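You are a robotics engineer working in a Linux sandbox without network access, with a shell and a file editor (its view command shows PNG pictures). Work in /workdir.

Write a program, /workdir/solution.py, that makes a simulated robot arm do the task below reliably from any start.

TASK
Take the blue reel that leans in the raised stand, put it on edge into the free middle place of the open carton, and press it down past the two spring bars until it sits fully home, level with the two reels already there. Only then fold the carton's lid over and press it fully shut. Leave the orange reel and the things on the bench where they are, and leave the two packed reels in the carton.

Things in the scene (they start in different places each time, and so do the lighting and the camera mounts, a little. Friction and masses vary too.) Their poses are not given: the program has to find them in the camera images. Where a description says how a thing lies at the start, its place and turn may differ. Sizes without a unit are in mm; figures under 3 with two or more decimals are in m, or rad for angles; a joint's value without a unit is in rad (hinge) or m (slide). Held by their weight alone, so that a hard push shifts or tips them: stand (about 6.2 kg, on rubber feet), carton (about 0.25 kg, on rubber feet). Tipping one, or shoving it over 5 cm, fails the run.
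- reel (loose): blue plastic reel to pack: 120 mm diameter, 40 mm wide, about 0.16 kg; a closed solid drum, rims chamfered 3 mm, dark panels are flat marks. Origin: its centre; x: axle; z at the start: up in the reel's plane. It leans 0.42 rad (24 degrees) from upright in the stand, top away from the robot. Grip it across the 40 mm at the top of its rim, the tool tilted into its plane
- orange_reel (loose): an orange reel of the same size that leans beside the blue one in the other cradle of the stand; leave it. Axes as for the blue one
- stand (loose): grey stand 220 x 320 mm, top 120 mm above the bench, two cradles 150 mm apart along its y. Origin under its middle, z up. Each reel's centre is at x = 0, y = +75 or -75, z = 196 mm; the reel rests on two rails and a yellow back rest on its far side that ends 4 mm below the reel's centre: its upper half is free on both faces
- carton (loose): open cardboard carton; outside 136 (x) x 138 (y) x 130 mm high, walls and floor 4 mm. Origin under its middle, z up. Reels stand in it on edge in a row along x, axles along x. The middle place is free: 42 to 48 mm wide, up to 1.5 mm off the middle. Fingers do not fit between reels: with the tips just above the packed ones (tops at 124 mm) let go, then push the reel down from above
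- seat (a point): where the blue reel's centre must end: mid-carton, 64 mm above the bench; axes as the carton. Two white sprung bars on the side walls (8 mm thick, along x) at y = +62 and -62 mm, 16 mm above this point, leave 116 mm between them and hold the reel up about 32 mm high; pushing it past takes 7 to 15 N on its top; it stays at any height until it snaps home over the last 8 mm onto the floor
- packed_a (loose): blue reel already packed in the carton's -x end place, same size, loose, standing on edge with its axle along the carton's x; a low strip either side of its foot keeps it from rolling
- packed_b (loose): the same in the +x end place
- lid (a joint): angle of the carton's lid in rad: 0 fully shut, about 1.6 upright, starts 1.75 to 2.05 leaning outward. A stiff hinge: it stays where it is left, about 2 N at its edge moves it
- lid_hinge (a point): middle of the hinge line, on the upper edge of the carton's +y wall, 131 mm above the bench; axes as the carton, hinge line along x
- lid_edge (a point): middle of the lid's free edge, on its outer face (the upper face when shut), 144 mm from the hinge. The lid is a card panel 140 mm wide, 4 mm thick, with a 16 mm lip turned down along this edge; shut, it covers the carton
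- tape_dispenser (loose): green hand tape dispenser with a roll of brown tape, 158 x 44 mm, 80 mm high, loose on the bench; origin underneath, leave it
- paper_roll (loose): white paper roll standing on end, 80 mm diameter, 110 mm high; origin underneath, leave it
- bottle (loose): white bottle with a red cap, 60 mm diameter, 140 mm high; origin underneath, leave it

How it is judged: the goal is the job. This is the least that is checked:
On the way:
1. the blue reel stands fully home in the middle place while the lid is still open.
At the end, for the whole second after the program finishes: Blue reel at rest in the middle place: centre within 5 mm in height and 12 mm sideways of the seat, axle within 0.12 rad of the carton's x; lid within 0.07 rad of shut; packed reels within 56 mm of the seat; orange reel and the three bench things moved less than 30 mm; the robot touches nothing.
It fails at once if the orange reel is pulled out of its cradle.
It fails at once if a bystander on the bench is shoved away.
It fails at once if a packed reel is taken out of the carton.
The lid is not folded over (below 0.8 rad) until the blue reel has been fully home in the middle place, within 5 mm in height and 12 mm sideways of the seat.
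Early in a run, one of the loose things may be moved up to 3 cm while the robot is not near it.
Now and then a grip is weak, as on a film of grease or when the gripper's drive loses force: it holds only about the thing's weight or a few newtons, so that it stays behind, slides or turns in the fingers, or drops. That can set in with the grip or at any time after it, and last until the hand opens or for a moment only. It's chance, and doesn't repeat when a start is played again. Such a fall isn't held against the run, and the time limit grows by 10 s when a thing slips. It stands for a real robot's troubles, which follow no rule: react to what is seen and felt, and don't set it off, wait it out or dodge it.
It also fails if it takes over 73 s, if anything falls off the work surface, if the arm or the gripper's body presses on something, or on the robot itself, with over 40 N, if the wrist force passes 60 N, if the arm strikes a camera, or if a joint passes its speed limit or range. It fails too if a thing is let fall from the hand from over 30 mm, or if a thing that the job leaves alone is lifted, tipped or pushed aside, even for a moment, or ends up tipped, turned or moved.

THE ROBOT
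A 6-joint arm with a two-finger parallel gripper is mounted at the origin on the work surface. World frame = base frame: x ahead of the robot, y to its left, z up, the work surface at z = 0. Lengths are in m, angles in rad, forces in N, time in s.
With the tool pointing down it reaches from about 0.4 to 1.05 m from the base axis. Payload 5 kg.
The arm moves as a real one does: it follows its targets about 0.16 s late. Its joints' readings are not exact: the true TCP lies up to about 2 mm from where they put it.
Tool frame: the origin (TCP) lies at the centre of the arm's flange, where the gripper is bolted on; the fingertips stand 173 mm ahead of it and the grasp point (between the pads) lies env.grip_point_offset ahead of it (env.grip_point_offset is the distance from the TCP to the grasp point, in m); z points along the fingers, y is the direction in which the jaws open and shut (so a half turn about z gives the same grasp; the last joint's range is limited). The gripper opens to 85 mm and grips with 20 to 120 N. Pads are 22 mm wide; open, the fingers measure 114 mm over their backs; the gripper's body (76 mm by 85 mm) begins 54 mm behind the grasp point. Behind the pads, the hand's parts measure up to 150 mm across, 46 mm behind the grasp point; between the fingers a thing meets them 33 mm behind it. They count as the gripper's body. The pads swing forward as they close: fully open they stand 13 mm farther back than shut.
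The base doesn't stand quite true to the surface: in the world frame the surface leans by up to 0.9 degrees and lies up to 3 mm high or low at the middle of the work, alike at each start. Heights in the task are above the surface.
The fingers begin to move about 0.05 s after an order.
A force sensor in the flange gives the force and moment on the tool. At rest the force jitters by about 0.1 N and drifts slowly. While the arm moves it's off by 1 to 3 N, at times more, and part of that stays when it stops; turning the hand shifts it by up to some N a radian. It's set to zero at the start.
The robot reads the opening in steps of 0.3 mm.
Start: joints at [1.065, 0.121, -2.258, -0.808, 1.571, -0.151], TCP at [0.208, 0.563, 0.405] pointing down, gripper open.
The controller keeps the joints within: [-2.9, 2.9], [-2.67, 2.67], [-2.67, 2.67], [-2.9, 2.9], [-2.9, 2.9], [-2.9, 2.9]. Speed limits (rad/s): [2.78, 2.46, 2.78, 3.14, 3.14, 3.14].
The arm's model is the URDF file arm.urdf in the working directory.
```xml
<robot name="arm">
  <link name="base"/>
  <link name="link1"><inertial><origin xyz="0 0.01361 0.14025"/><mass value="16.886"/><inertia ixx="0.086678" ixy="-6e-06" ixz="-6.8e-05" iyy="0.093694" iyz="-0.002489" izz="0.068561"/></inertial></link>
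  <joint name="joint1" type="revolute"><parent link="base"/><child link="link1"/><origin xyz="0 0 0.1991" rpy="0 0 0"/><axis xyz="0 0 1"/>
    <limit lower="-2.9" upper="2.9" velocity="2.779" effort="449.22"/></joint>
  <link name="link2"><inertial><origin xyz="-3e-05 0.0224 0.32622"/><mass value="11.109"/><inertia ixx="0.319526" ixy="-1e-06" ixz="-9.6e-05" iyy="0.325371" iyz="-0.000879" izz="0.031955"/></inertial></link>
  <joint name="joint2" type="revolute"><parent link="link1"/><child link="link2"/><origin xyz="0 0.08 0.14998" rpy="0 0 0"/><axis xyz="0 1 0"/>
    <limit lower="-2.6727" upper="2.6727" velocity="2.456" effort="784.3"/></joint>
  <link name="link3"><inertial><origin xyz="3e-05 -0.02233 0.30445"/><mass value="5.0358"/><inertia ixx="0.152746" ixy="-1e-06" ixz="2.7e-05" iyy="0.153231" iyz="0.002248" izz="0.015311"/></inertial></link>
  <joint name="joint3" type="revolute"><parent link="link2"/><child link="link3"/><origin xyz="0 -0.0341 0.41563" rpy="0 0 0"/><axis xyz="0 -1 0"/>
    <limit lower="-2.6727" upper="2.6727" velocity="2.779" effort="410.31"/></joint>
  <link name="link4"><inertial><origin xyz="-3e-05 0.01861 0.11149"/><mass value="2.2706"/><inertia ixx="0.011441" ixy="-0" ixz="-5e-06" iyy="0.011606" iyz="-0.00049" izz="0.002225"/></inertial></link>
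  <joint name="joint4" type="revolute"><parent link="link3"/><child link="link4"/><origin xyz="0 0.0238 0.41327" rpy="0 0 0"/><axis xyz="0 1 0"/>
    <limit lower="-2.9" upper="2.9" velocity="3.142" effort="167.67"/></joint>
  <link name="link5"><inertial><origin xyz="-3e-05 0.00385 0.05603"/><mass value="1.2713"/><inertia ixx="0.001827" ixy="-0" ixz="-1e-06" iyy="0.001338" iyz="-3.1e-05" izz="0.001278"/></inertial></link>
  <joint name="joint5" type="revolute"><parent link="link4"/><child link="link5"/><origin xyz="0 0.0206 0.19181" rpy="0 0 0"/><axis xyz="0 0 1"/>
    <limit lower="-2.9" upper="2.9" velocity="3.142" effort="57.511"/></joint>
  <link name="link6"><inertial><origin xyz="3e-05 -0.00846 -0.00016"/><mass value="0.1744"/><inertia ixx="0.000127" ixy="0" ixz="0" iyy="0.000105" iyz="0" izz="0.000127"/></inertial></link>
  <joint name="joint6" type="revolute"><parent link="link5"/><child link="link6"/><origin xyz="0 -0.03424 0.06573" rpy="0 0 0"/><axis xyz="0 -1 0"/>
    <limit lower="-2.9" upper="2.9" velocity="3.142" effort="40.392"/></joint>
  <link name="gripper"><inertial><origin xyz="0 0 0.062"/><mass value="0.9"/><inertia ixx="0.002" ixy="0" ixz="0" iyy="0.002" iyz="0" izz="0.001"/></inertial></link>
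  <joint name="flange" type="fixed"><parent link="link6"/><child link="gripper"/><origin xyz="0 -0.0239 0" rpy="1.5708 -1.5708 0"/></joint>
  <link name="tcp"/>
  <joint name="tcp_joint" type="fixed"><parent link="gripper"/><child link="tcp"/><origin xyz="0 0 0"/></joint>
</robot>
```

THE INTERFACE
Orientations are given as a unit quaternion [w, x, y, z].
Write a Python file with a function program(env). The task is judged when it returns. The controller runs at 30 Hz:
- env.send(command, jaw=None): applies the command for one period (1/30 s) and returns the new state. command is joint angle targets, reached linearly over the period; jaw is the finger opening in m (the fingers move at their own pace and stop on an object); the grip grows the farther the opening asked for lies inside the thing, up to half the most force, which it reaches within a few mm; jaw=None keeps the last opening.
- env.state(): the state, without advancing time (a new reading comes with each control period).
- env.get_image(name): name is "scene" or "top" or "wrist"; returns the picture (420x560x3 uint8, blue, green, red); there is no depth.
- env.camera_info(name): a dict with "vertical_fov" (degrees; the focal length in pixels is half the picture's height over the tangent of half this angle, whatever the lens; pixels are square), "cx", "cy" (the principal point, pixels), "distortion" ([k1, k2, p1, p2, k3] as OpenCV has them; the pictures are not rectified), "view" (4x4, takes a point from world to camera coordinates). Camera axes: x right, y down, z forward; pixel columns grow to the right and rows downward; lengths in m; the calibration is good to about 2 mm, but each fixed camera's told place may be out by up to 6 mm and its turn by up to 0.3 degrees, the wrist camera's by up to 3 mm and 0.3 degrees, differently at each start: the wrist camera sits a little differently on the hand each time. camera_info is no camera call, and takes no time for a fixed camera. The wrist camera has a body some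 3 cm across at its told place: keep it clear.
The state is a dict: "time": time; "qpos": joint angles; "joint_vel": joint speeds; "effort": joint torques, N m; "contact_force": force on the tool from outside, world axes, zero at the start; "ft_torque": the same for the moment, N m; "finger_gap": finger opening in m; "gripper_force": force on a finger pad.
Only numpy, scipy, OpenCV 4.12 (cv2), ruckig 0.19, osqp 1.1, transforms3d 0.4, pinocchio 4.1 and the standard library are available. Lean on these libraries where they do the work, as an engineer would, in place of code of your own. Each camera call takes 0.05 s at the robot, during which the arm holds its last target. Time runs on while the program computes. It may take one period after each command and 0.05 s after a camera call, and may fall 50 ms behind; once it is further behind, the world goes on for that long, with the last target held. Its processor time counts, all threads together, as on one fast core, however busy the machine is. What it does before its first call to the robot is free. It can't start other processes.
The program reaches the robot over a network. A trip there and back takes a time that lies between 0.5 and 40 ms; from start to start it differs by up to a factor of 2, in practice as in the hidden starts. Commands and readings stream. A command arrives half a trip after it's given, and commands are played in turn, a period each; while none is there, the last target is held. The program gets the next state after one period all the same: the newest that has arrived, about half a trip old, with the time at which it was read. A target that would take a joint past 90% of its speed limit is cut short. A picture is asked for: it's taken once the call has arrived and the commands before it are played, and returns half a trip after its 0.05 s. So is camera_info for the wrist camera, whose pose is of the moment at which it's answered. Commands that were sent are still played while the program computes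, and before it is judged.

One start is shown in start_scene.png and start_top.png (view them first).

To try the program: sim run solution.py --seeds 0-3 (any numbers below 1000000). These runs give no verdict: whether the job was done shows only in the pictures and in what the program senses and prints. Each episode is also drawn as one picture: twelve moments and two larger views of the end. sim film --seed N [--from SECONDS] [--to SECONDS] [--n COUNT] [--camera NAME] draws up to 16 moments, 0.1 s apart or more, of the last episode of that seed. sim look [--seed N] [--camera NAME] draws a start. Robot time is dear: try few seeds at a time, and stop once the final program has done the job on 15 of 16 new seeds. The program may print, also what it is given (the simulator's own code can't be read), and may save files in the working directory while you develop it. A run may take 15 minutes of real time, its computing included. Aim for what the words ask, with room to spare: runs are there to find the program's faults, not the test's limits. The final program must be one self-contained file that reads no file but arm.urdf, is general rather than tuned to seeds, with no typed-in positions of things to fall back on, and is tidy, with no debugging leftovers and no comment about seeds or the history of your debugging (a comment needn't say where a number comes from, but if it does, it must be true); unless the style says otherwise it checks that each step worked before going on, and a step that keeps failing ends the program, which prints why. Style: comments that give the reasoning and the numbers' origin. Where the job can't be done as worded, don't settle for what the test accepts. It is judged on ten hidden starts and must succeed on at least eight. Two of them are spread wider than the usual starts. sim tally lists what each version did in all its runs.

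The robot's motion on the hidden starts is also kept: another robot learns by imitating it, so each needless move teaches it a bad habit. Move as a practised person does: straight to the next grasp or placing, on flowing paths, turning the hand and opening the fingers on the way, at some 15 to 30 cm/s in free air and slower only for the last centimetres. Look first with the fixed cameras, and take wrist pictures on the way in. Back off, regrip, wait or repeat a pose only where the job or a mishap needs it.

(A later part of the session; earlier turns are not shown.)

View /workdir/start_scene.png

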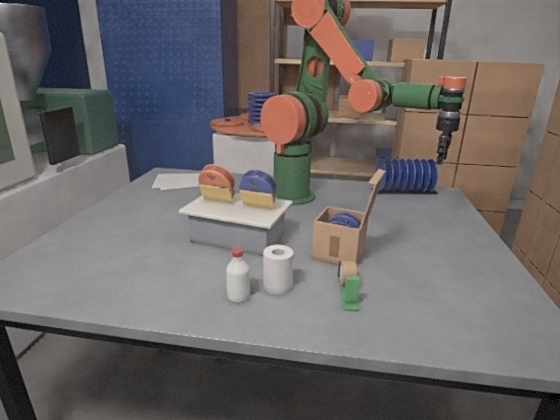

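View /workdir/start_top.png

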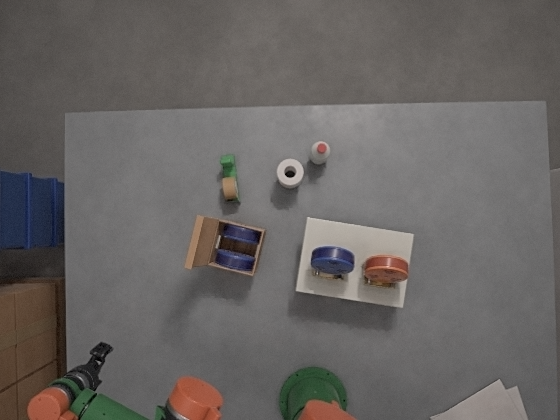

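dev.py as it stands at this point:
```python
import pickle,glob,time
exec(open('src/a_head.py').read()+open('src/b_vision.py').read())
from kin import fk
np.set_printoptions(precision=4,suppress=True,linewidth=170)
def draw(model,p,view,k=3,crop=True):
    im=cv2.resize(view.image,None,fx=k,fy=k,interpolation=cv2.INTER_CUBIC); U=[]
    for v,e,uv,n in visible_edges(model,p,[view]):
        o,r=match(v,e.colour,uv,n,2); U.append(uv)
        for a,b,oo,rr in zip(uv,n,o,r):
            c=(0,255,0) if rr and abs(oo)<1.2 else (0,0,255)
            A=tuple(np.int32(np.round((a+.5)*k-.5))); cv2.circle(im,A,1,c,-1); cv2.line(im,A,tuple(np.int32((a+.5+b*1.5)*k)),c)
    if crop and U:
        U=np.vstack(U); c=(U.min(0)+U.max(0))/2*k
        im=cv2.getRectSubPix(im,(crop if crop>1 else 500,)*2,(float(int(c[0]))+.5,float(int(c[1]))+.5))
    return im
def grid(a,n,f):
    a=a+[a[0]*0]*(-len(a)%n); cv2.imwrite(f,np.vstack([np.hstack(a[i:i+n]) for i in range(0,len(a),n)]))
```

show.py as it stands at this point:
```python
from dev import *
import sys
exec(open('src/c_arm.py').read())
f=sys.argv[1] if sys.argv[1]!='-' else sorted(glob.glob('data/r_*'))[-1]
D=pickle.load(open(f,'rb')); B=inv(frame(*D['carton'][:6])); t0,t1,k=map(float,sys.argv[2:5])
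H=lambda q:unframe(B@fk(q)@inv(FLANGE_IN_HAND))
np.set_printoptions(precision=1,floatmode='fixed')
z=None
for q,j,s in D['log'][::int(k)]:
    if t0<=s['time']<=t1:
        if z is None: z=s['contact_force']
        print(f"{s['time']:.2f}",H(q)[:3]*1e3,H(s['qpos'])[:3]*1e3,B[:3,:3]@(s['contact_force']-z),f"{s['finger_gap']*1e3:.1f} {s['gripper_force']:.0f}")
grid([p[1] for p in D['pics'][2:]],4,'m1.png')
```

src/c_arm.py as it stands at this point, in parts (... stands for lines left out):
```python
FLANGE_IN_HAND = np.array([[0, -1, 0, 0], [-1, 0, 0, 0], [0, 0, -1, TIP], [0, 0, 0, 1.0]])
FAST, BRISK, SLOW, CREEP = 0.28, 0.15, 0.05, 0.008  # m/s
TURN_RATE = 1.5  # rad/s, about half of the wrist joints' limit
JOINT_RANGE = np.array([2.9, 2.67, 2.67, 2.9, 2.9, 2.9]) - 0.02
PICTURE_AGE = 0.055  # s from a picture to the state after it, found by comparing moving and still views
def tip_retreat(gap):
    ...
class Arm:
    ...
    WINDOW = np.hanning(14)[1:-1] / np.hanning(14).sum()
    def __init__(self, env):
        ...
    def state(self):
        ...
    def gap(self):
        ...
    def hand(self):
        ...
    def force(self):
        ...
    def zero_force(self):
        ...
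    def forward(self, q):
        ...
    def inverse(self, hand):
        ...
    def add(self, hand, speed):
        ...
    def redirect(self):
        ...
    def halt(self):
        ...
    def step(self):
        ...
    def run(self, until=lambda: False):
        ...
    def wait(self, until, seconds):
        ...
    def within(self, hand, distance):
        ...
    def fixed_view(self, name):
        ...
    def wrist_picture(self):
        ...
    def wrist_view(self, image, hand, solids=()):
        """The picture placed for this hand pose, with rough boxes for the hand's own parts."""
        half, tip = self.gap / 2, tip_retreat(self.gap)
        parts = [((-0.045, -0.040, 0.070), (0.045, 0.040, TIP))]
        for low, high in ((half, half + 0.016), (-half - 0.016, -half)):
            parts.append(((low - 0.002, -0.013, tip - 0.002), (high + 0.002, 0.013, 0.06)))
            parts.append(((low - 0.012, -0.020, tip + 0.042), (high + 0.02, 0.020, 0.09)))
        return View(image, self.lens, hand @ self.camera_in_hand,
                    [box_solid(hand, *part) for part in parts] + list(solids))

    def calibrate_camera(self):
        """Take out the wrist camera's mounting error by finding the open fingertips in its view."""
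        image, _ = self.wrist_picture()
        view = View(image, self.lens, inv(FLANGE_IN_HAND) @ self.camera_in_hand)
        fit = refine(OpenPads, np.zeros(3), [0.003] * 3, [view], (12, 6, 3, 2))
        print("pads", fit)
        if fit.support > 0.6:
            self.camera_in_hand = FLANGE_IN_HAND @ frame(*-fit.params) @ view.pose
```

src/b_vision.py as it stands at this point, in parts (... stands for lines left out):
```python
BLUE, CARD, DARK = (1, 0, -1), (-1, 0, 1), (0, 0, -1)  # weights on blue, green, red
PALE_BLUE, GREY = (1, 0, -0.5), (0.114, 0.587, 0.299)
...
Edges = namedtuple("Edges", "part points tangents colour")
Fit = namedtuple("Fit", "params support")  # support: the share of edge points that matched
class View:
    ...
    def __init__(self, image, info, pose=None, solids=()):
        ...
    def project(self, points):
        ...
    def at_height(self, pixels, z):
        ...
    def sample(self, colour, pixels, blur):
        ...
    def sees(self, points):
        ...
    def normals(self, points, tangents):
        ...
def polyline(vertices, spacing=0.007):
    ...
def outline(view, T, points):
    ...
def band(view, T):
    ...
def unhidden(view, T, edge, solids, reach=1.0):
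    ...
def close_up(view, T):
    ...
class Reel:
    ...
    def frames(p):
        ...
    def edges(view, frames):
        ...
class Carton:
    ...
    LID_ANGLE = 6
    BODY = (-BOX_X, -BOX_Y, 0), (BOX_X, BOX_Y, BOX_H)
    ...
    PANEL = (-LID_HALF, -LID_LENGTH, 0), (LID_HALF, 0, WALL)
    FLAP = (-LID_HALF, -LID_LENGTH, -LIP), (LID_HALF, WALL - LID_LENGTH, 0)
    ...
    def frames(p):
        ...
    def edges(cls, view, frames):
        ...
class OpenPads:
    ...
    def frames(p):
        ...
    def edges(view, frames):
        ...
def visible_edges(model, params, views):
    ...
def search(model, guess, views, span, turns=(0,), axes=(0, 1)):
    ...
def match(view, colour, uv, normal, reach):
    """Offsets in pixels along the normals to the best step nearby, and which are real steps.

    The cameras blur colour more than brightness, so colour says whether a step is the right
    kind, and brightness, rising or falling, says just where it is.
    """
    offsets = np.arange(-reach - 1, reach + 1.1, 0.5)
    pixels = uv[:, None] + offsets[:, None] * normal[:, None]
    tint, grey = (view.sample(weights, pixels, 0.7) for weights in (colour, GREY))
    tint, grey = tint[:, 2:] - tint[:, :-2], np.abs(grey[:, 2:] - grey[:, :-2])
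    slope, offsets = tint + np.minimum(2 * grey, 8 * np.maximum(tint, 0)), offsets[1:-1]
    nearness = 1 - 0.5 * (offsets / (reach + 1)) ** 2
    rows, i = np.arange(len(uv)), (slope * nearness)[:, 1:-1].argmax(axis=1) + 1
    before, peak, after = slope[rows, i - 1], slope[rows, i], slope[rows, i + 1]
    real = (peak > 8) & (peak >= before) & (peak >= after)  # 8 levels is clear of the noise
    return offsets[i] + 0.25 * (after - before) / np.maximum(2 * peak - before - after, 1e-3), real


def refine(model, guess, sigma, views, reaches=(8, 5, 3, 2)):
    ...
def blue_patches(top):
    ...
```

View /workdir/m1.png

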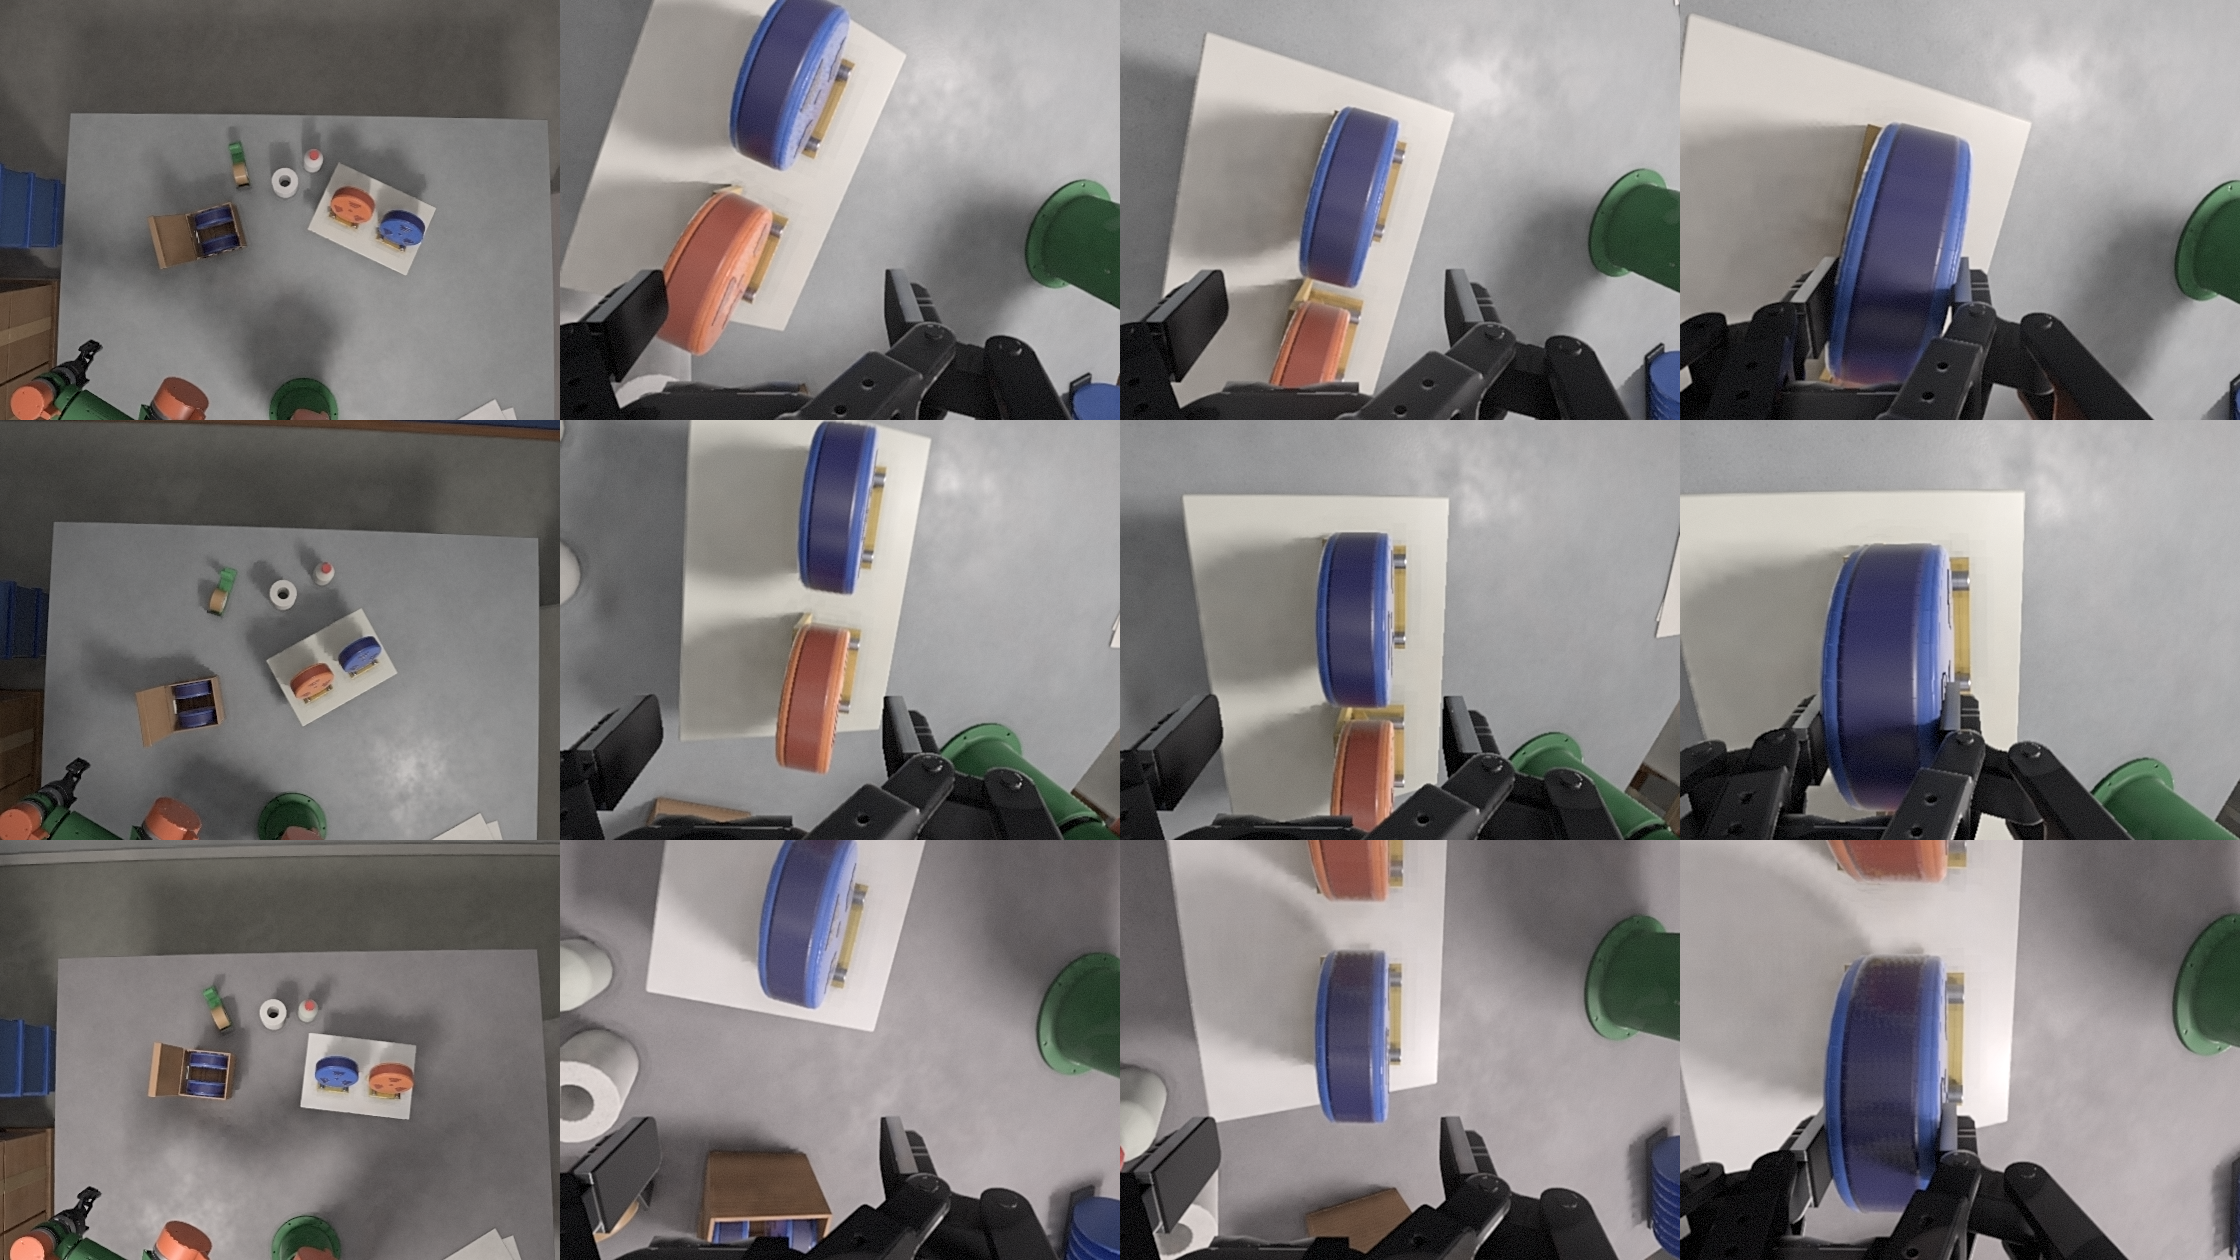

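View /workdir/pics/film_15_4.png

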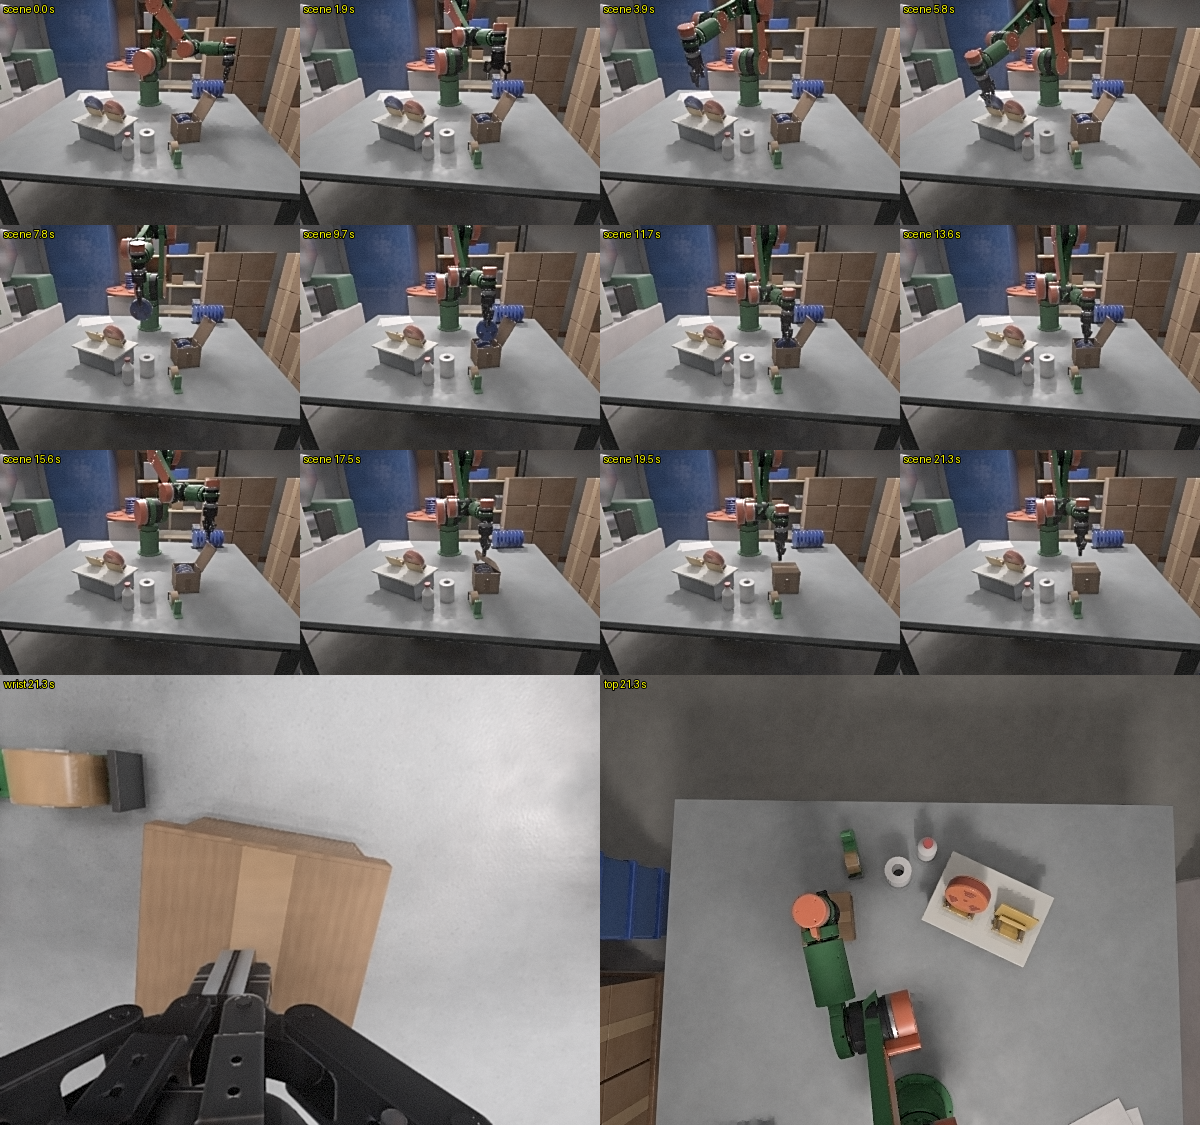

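```bash
cd /workdir; cat > t3.py <<'E'
from dev import *
exec(open('src/c_arm.py').read())
class A(Arm):
    def __init__(s,D): s.D=D; s.lens=D['info']['wrist']; s.camera_in_hand=D['cam']
    def view(s,i,hand=True):
        n,im,st,_=s.D['pics'][i]; s.states=[st]
        L=[l[2] for l in s.D['log'] if l[2]['time']<st['time']]+[st]; T=[l['time'] for l in L]
        q=[np.interp(st['time']-PICTURE_AGE,T,j) for j in np.transpose([l['qpos'] for l in L])]
        return s.wrist_view(im,fk(q)@inv(FLANGE_IN_HAND) if hand else np.eye(4))
if __name__=='__main__':
  out=[]
  for f in sorted(glob.glob('data/r_*'))[1:9]:
    D=pickle.load(open(f,'rb')); a=A(D); print(f)
    for i in (4,5):
        v=a.view(i); g=D['reel'].copy(); g[2]=.193; g[4]=.42; g=search(Reel,g,[v],.045,np.arange(-.3,.31,.1)); F=refine(Reel,g,[.02,.02,.004,0,.01,.1],[v]); print(' ',F.params,round(F.support,2))
    out.append(draw(Reel,F.params,v,2,600)[:,150:450])
    for i in (6,7,8,9):
        v=a.view(i,False); g=search(Reel,np.r_[0,0,-.034,0,0,0],[v],.025,axes=(1,2)); F=refine(Reel,g,[.002,.01,.01,0,.003,.005],[v],(12,6,3,2)); print('     ',F.params*1e3,round(F.support,2))
    out.append(draw(Reel,F.params,v,2,600)[:,150:450])
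  grid(out,6,'m1.png')
E
python t3.py
```

View /workdir/m1.png

```text
data/r_1799216774.868.pkl
  [ 0.434  -0.0722  0.1916  0.      0.4208  0.2901] 0.82
  [ 0.4344 -0.0673  0.1925  0.      0.4151  0.2809] 0.58
      [  0.3247  -1.7361 -32.9781   0.       0.6197   0.384 ] 0.59
      [  0.5877  -1.8154 -32.3278   0.      -0.2183  -0.3088] 0.53
      [  0.376   -2.6099 -31.2623   0.       0.0163   0.4792] 0.53
      [  0.4381  -2.0877 -31.6459   0.      -0.0259   0.0586] 0.61
data/r_1799216779.036.pkl
  [ 0.5108 -0.0997  0.1919  0.      0.4222  0.1287] 0.79
  [ 0.5107 -0.0978  0.1936  0.      0.4275  0.1229] 0.78
      [  0.6904  -1.0647 -33.2562   0.      -0.6605  -0.1667] 0.74
      [  0.5913  -0.8081 -32.5016   0.      -0.5547  -0.4999] 0.82
      [  0.5339  -0.9617 -31.9944   0.      -0.5298  -0.493 ] 0.8
      [  0.4288  -1.152  -30.8152   0.      -0.6054  -0.2339] 0.63
data/r_1799216781.734.pkl
  [ 0.5524 -0.0853  0.1926  0.      0.424  -0.1371] 0.67
  [ 0.5525 -0.0816  0.1925  0.      0.4196 -0.1263] 0.71
      [  0.5747  -0.9182 -30.8975   0.      -0.4107   0.3457] 0.39
      [  0.2609  -3.5697 -31.7641   0.      -0.0641  -0.2663] 0.39
      [ -0.0841  -3.6296 -31.4821   0.       0.2964  -1.0055] 0.78
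      [  0.2031  -3.7907 -33.2699   0.       0.0417   0.1964] 0.78
data/r_1799216782.347.pkl
  [ 0.576  -0.2563  0.1934  0.      0.4272 -0.4184] 0.68
  [ 0.5756 -0.2543  0.1924  0.      0.4193 -0.4088] 0.61
      [ -0.9821  23.2145 -35.4653   0.       0.0589  -0.1511] 0.23
      [ -0.7547  24.0364 -36.9275   0.      -0.0728  -0.2217] 0.17
      [ -1.1913  19.5018 -37.0367   0.      -0.1217  -0.2756] 0.17
      [ -0.552   24.2588 -27.7879   0.      -0.0399  -0.1649] 0.03
data/r_1799216832.875.pkl
  [ 0.6598 -0.1352  0.1927  0.      0.4195 -0.4227] 0.74
  [ 0.6605 -0.1329  0.1929  0.      0.4197 -0.4128] 0.71
      [  0.8348  -1.4503 -36.6505   0.      -0.5971  -0.1591] 0.51
      [  0.2785  -2.1214 -34.6351   0.      -0.4431  -0.6568] 0.45
      [  0.0363  -1.9262 -35.8061   0.      -0.0878  -0.2812] 0.61
      [  0.0161  -2.5791 -35.2573   0.      -0.2988  -0.8383] 0.59
data/r_1799216834.353.pkl
  [ 0.4845 -0.025   0.1918  0.      0.4257 -0.032 ] 0.78
  [ 0.4852 -0.0198  0.1896  0.      0.4156 -0.0268] 0.57
      [  1.1688   0.1962 -32.5977   0.       0.1346   0.4943] 0.47
      [  0.871   -1.914  -34.3561   0.       0.188    0.0242] 0.37
      [  0.0472  -4.1395 -32.7483   0.      -0.3178   0.8613] 0.65
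      [  0.2886  -3.8119 -33.8763   0.      -0.7325   0.0013] 0.61
data/r_1799216842.682.pkl
  [ 0.5046 -0.3464  0.1943  0.      0.4232 -0.0824] 0.8
  [ 0.5047 -0.3464  0.1916  0.      0.4149 -0.1115] 0.45
      [  0.6997   0.1456 -30.4019   0.       0.3868   0.3428] 0.61
      [  0.808   -0.2028 -31.0769   0.       0.6929   0.5899] 0.73
      [  1.1987  -0.6711 -34.1204   0.       0.1492   0.3054] 0.59
      [  1.0103  -0.5812 -33.2994   0.       0.5116   0.5063] 0.55
data/r_1799216845.037.pkl
  [ 0.5496 -0.1616  0.189   0.      0.412   0.5311] 0.63
  [ 0.549  -0.1594  0.1891  0.      0.4158  0.5122] 0.42
      [ -0.8052  -0.3064 -23.2106   0.      -0.2311  -0.4299] 0.62
      [ -1.1876  -0.8979 -21.9079   0.      -0.2411  -0.5088] 0.5
      [  0.9022   0.1824 -27.3082   0.       0.6325   0.4284] 0.5
      [ -0.9544  -0.5342 -21.9339   0.       0.2965   0.145 ] 0.5
```

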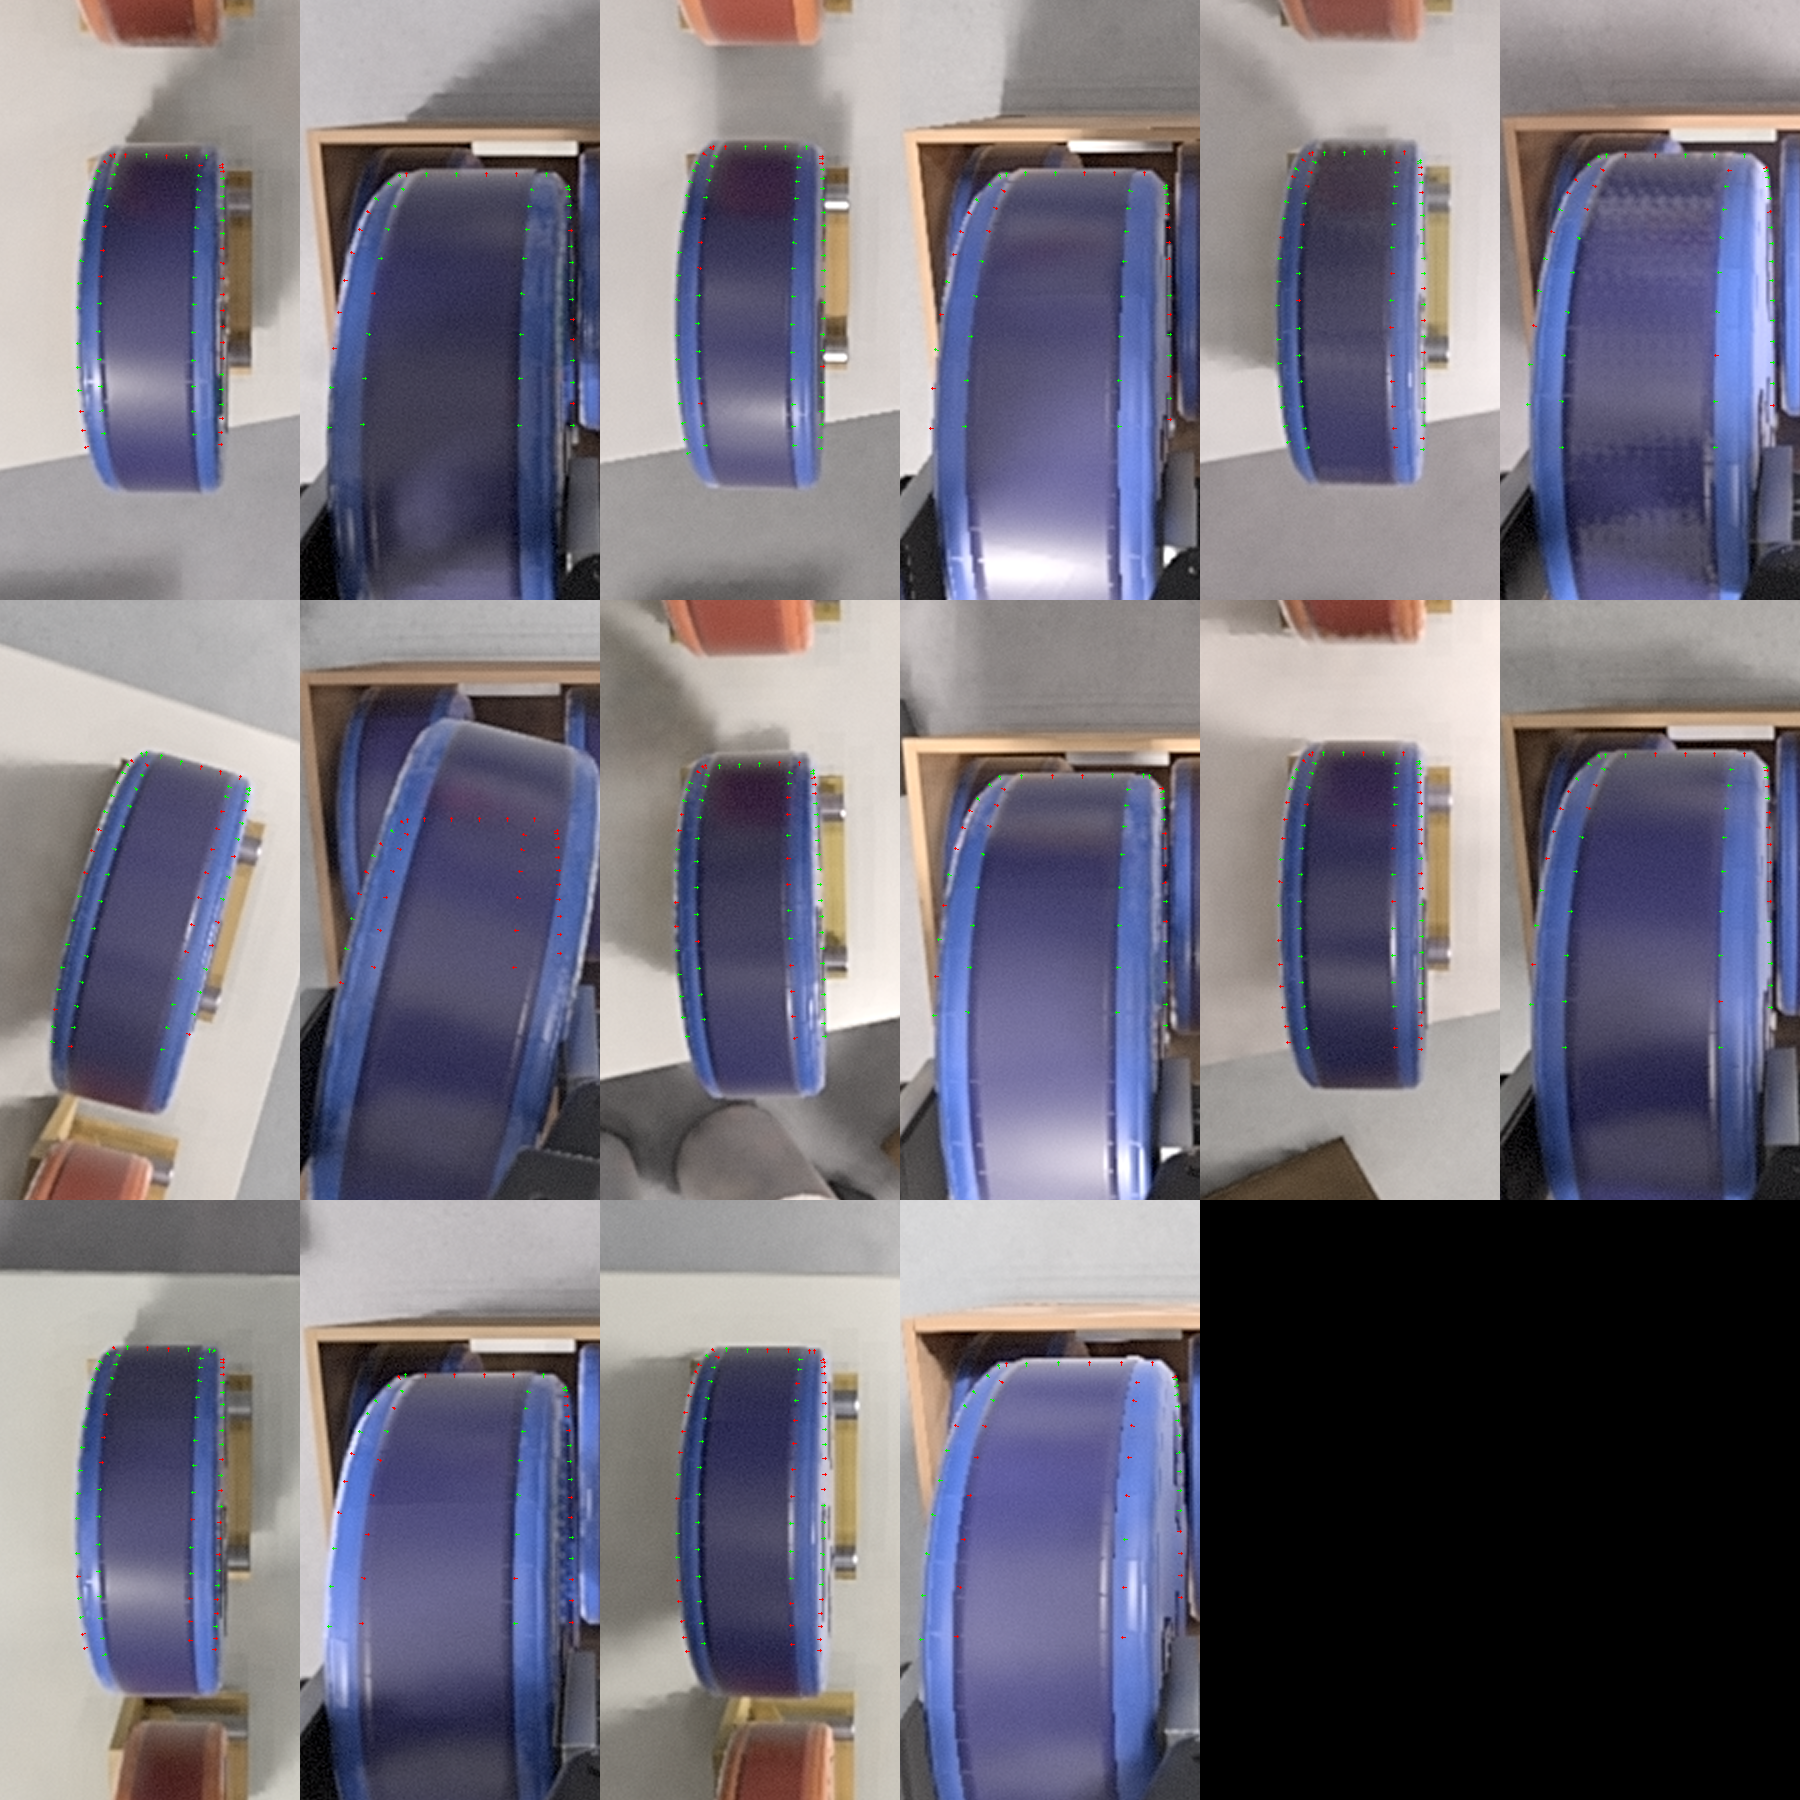

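```bash
cd /workdir; python - <<'E'
s=open('src/c_arm.py').read()
a=s.index("        parts = [((-0.045"); b=s.index("        return View(image, self.lens, hand @")
s=s[:a]+'''        pad = (half - 0.002, -0.013, tip - 0.002), (half + 0.016, 0.013, 0.06)
        links = (half - 0.004, -0.020, tip + 0.042), (half + 0.036, 0.020, 0.09)
        body = (0, -0.038, 0.104), (0.045, 0.038, TIP)
        parts = [box_solid(hand @ frame(yaw=turn), *part)
                 for part in (pad, links, body) for turn in (0, np.pi)]
        return View(image, self.lens, hand @ self.camera_in_hand, parts + list(solids))

'''+s[s.index("    def calibrate_camera"):]
open('src/c_arm.py','w').write(s)
E
python t3.py > o1.txt; sed -i 's/8 \* np.maximum(tint, 0)/8 * np.maximum(tint + 3, 0)/' src/b_vision.py;  python t3.py > o2.txt; paste o1.txt o2.txt
```

View /workdir/m1.png

```text
data/r_1799216774.868.pkl	data/r_1799216774.868.pkl
  [ 0.434  -0.0722  0.1916  0.      0.4208  0.2901] 0.82	  [ 0.4342 -0.0723  0.1922  0.      0.4212  0.2894] 0.81
  [ 0.4341 -0.0686  0.1908  0.      0.4155  0.2813] 0.52	  [ 0.4347 -0.0697  0.1916  0.      0.4145  0.2803] 0.65
      [  0.4429  -1.7161 -31.5519   0.       1.3392   0.3592] 0.52	      [  0.5329  -1.3791 -31.4452   0.       0.8986   0.5308] 0.54
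      [  0.482   -1.397  -30.6783   0.      -0.6092  -0.0827] 0.69	      [  0.4679  -1.6792 -30.4735   0.      -0.4741  -0.2265] 0.49
      [  0.1702  -2.7024 -29.3557   0.       0.0645   0.3443] 0.59	      [  0.213   -2.3969 -29.5569   0.       0.0132   0.7779] 0.6
      [  0.2852  -2.1213 -29.9701   0.      -0.1108   0.5974] 0.72	      [  0.2531  -2.4699 -29.7309   0.      -0.0832   0.3937] 0.68
data/r_1799216779.036.pkl	data/r_1799216779.036.pkl
  [ 0.5108 -0.0997  0.1919  0.      0.4222  0.1287] 0.79	  [ 0.511  -0.0999  0.1925  0.      0.4223  0.1272] 0.83
  [ 0.5102 -0.0982  0.192   0.      0.4285  0.1244] 0.74	  [ 0.5107 -0.099   0.1932  0.      0.4299  0.122 ] 0.79
      [  0.6394  -1.1475 -32.4208   0.      -0.6612  -0.3828] 0.73	      [  0.53    -0.8277 -31.9874   0.      -0.6741   0.1548] 0.72
      [  0.5695  -0.8069 -32.1875   0.      -0.6018  -0.6587] 0.82	      [  0.5228  -0.9088 -31.858    0.      -0.7468  -0.8206] 0.82
      [  0.4206  -1.0188 -31.5442   0.      -0.6699   0.1144] 0.78	      [  0.4347  -0.912  -31.6602   0.      -0.4615   0.2017] 0.79
      [  0.4208  -1.1035 -31.4805   0.      -0.5641   0.5094] 0.69	      [  0.3211  -1.505  -31.0274   0.      -0.6691   0.854 ] 0.72
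data/r_1799216781.734.pkl	data/r_1799216781.734.pkl
  [ 0.5524 -0.0853  0.1926  0.      0.424  -0.1371] 0.67	  [ 0.5524 -0.0852  0.1923  0.      0.4249 -0.1359] 0.78
  [ 0.5517 -0.0821  0.1891  0.      0.4223 -0.1333] 0.63	  [ 0.5521 -0.0837  0.1909  0.      0.4189 -0.147 ] 0.62
      [  1.017   -2.6296 -33.5138   0.       0.0025  -1.1585] 0.45	      [  0.6021  -3.9788 -32.1825   0.      -0.2384  -0.8335] 0.49
      [  1.4828  -1.7435 -34.6741   0.       0.3128  -0.2988] 0.51	      [  0.5831  -2.508  -32.5441   0.       0.3231  -0.3529] 0.6
      [ -0.0583  -4.0203 -30.8244   0.       0.4118  -1.5923] 0.67	      [ -0.1786  -4.8321 -30.2841   0.      -0.0434  -1.4387] 0.78
      [  0.2075  -3.7816 -33.4608   0.       0.0103   0.6993] 0.79	      [  0.1554  -3.9981 -33.308    0.       0.1627   0.7447] 0.76
data/r_1799216782.347.pkl	data/r_1799216782.347.pkl
  [ 0.576  -0.2563  0.1934  0.      0.4272 -0.4184] 0.68	  [ 0.5759 -0.2565  0.1934  0.      0.4273 -0.4192] 0.71
  [ 0.5764 -0.2543  0.1935  0.      0.4175 -0.4145] 0.62	  [ 0.5764 -0.2531  0.1924  0.      0.4199 -0.4114] 0.65
      [ -1.05    26.9161 -23.042    0.       0.0613  -0.1829] 0.18	      [ -0.7489  29.0732 -24.3136   0.       0.0313  -0.2577] 0.22
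      [ -1.4596  17.7555 -41.9384   0.       0.0383  -0.1351] 0.16	      [ -1.6256  15.3001 -41.865    0.       0.1426   0.0163] 0.26
      [ -1.3759   3.7421 -24.8007   0.      -0.1949  -0.2221] 0.16	      [ -2.2441   3.4052 -22.582    0.       0.1203  -0.7865] 0.2
      [ -0.4789  27.9539 -21.7851   0.      -0.0173  -0.246 ] 0.16	      [ -0.1078  28.1952 -22.7855   0.       0.0192  -0.0524] 0.14
data/r_1799216832.875.pkl	data/r_1799216832.875.pkl
  [ 0.6598 -0.1352  0.1927  0.      0.4195 -0.4227] 0.74	  [ 0.6598 -0.1352  0.1925  0.      0.4201 -0.4226] 0.75
  [ 0.6601 -0.1331  0.192   0.      0.4217 -0.4108] 0.55	  [ 0.6599 -0.1354  0.1948  0.      0.4195 -0.4183] 0.65
      [  0.4907  -1.3582 -32.2875   0.      -0.1752  -0.9785] 0.59	      [  0.3413  -2.0206 -31.711    0.      -0.5692  -0.717 ] 0.59
      [  0.5858  -1.4227 -32.8232   0.      -0.2408  -1.2484] 0.52	      [  0.3527  -2.2084 -32.1094   0.      -0.258   -1.6791] 0.52
      [  0.2435  -1.0119 -36.3736   0.       0.3292  -0.2418] 0.82	      [  0.1359  -1.3186 -35.9542   0.       0.5212  -0.5882] 0.68
      [  0.0719  -2.2184 -35.2911   0.      -0.429   -1.0074] 0.67	      [  0.0292  -2.6216 -34.9996   0.      -0.5823  -0.5142] 0.73
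data/r_1799216834.353.pkl	data/r_1799216834.353.pkl
  [ 0.4845 -0.025   0.1918  0.      0.4257 -0.032 ] 0.78	  [ 0.4848 -0.025   0.1926  0.      0.4257 -0.0288] 0.77
  [ 0.485  -0.0213  0.1891  0.      0.4153 -0.0227] 0.51	  [ 0.485  -0.0215  0.1902  0.      0.4159 -0.0143] 0.52
      [  1.3635   0.1531 -33.465    0.       0.4001   0.6239] 0.52	      [  0.0915  -3.3117 -29.9146   0.       0.018   -0.688 ] 0.38
      [  0.8284  -1.2815 -31.5068   0.       0.4409  -0.0069] 0.45	      [  0.4992  -2.1847 -30.6472   0.       0.2047  -0.2872] 0.49
      [  0.0647  -4.1546 -33.1994   0.      -0.1638   1.1818] 0.71	      [  0.0673  -4.0836 -33.0918   0.      -0.2705   1.6026] 0.72
      [  0.2293  -3.9407 -33.6468   0.      -0.7901   0.1799] 0.68	      [  0.1841  -4.2765 -33.4028   0.      -0.8327   0.2662] 0.73
data/r_1799216842.682.pkl	data/r_1799216842.682.pkl
  [ 0.5046 -0.3464  0.1943  0.      0.4232 -0.0824] 0.8	  [ 0.5046 -0.3465  0.1941  0.      0.4224 -0.0827] 0.85
  [ 0.5053 -0.3464  0.1949  0.      0.415  -0.0964] 0.66	  [ 0.5051 -0.3464  0.1946  0.      0.4159 -0.097 ] 0.71
      [  0.8507   0.1153 -31.283    0.       0.9316   0.3426] 0.68	      [  0.9241   0.2484 -31.4629   0.       0.8421   1.0555] 0.62
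      [  0.8524  -0.212  -31.228    0.       0.6956   0.0126] 0.67	      [  0.9129  -0.1619 -31.3084   0.       0.605    0.5575] 0.67
      [  0.871   -0.7659 -30.1224   0.      -0.1375   1.2332] 0.55	      [  0.7981  -0.9997 -29.9808   0.      -0.1275   1.187 ] 0.54
      [  0.8295  -0.5234 -30.27     0.       0.3547   1.0246] 0.55	      [  0.8039  -0.7626 -30.0843   0.       0.3913   1.1653] 0.59
data/r_1799216845.037.pkl	data/r_1799216845.037.pkl
  [ 0.5496 -0.1616  0.189   0.      0.412   0.5311] 0.63	  [ 0.5497 -0.161   0.1901  0.      0.4103  0.5305] 0.61
  [ 0.5487 -0.1595  0.19    0.      0.419   0.5219] 0.51	  [ 0.5493 -0.1598  0.1911  0.      0.4187  0.516 ] 0.51
      [  0.4899   0.2375 -26.8753   0.       0.487    0.5334] 0.43	      [  0.8127   0.0631 -27.3313   0.       0.3918   0.3296] 0.45
      [  0.0785  -0.4922 -26.2786   0.       0.9533   0.1601] 0.43	      [  0.753   -0.1919 -27.5046   0.      -0.0539   0.2356] 0.52
      [  0.8123   0.0761 -26.9373   0.       0.6829   0.0272] 0.55	      [  0.7877   0.1225 -27.0161   0.       0.4724   0.0195] 0.65
      [  0.7689  -0.0322 -26.895    0.       0.5022   0.6248] 0.48	      [  0.4413  -0.6675 -25.4695   0.       0.5058   0.5192] 0.43
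```

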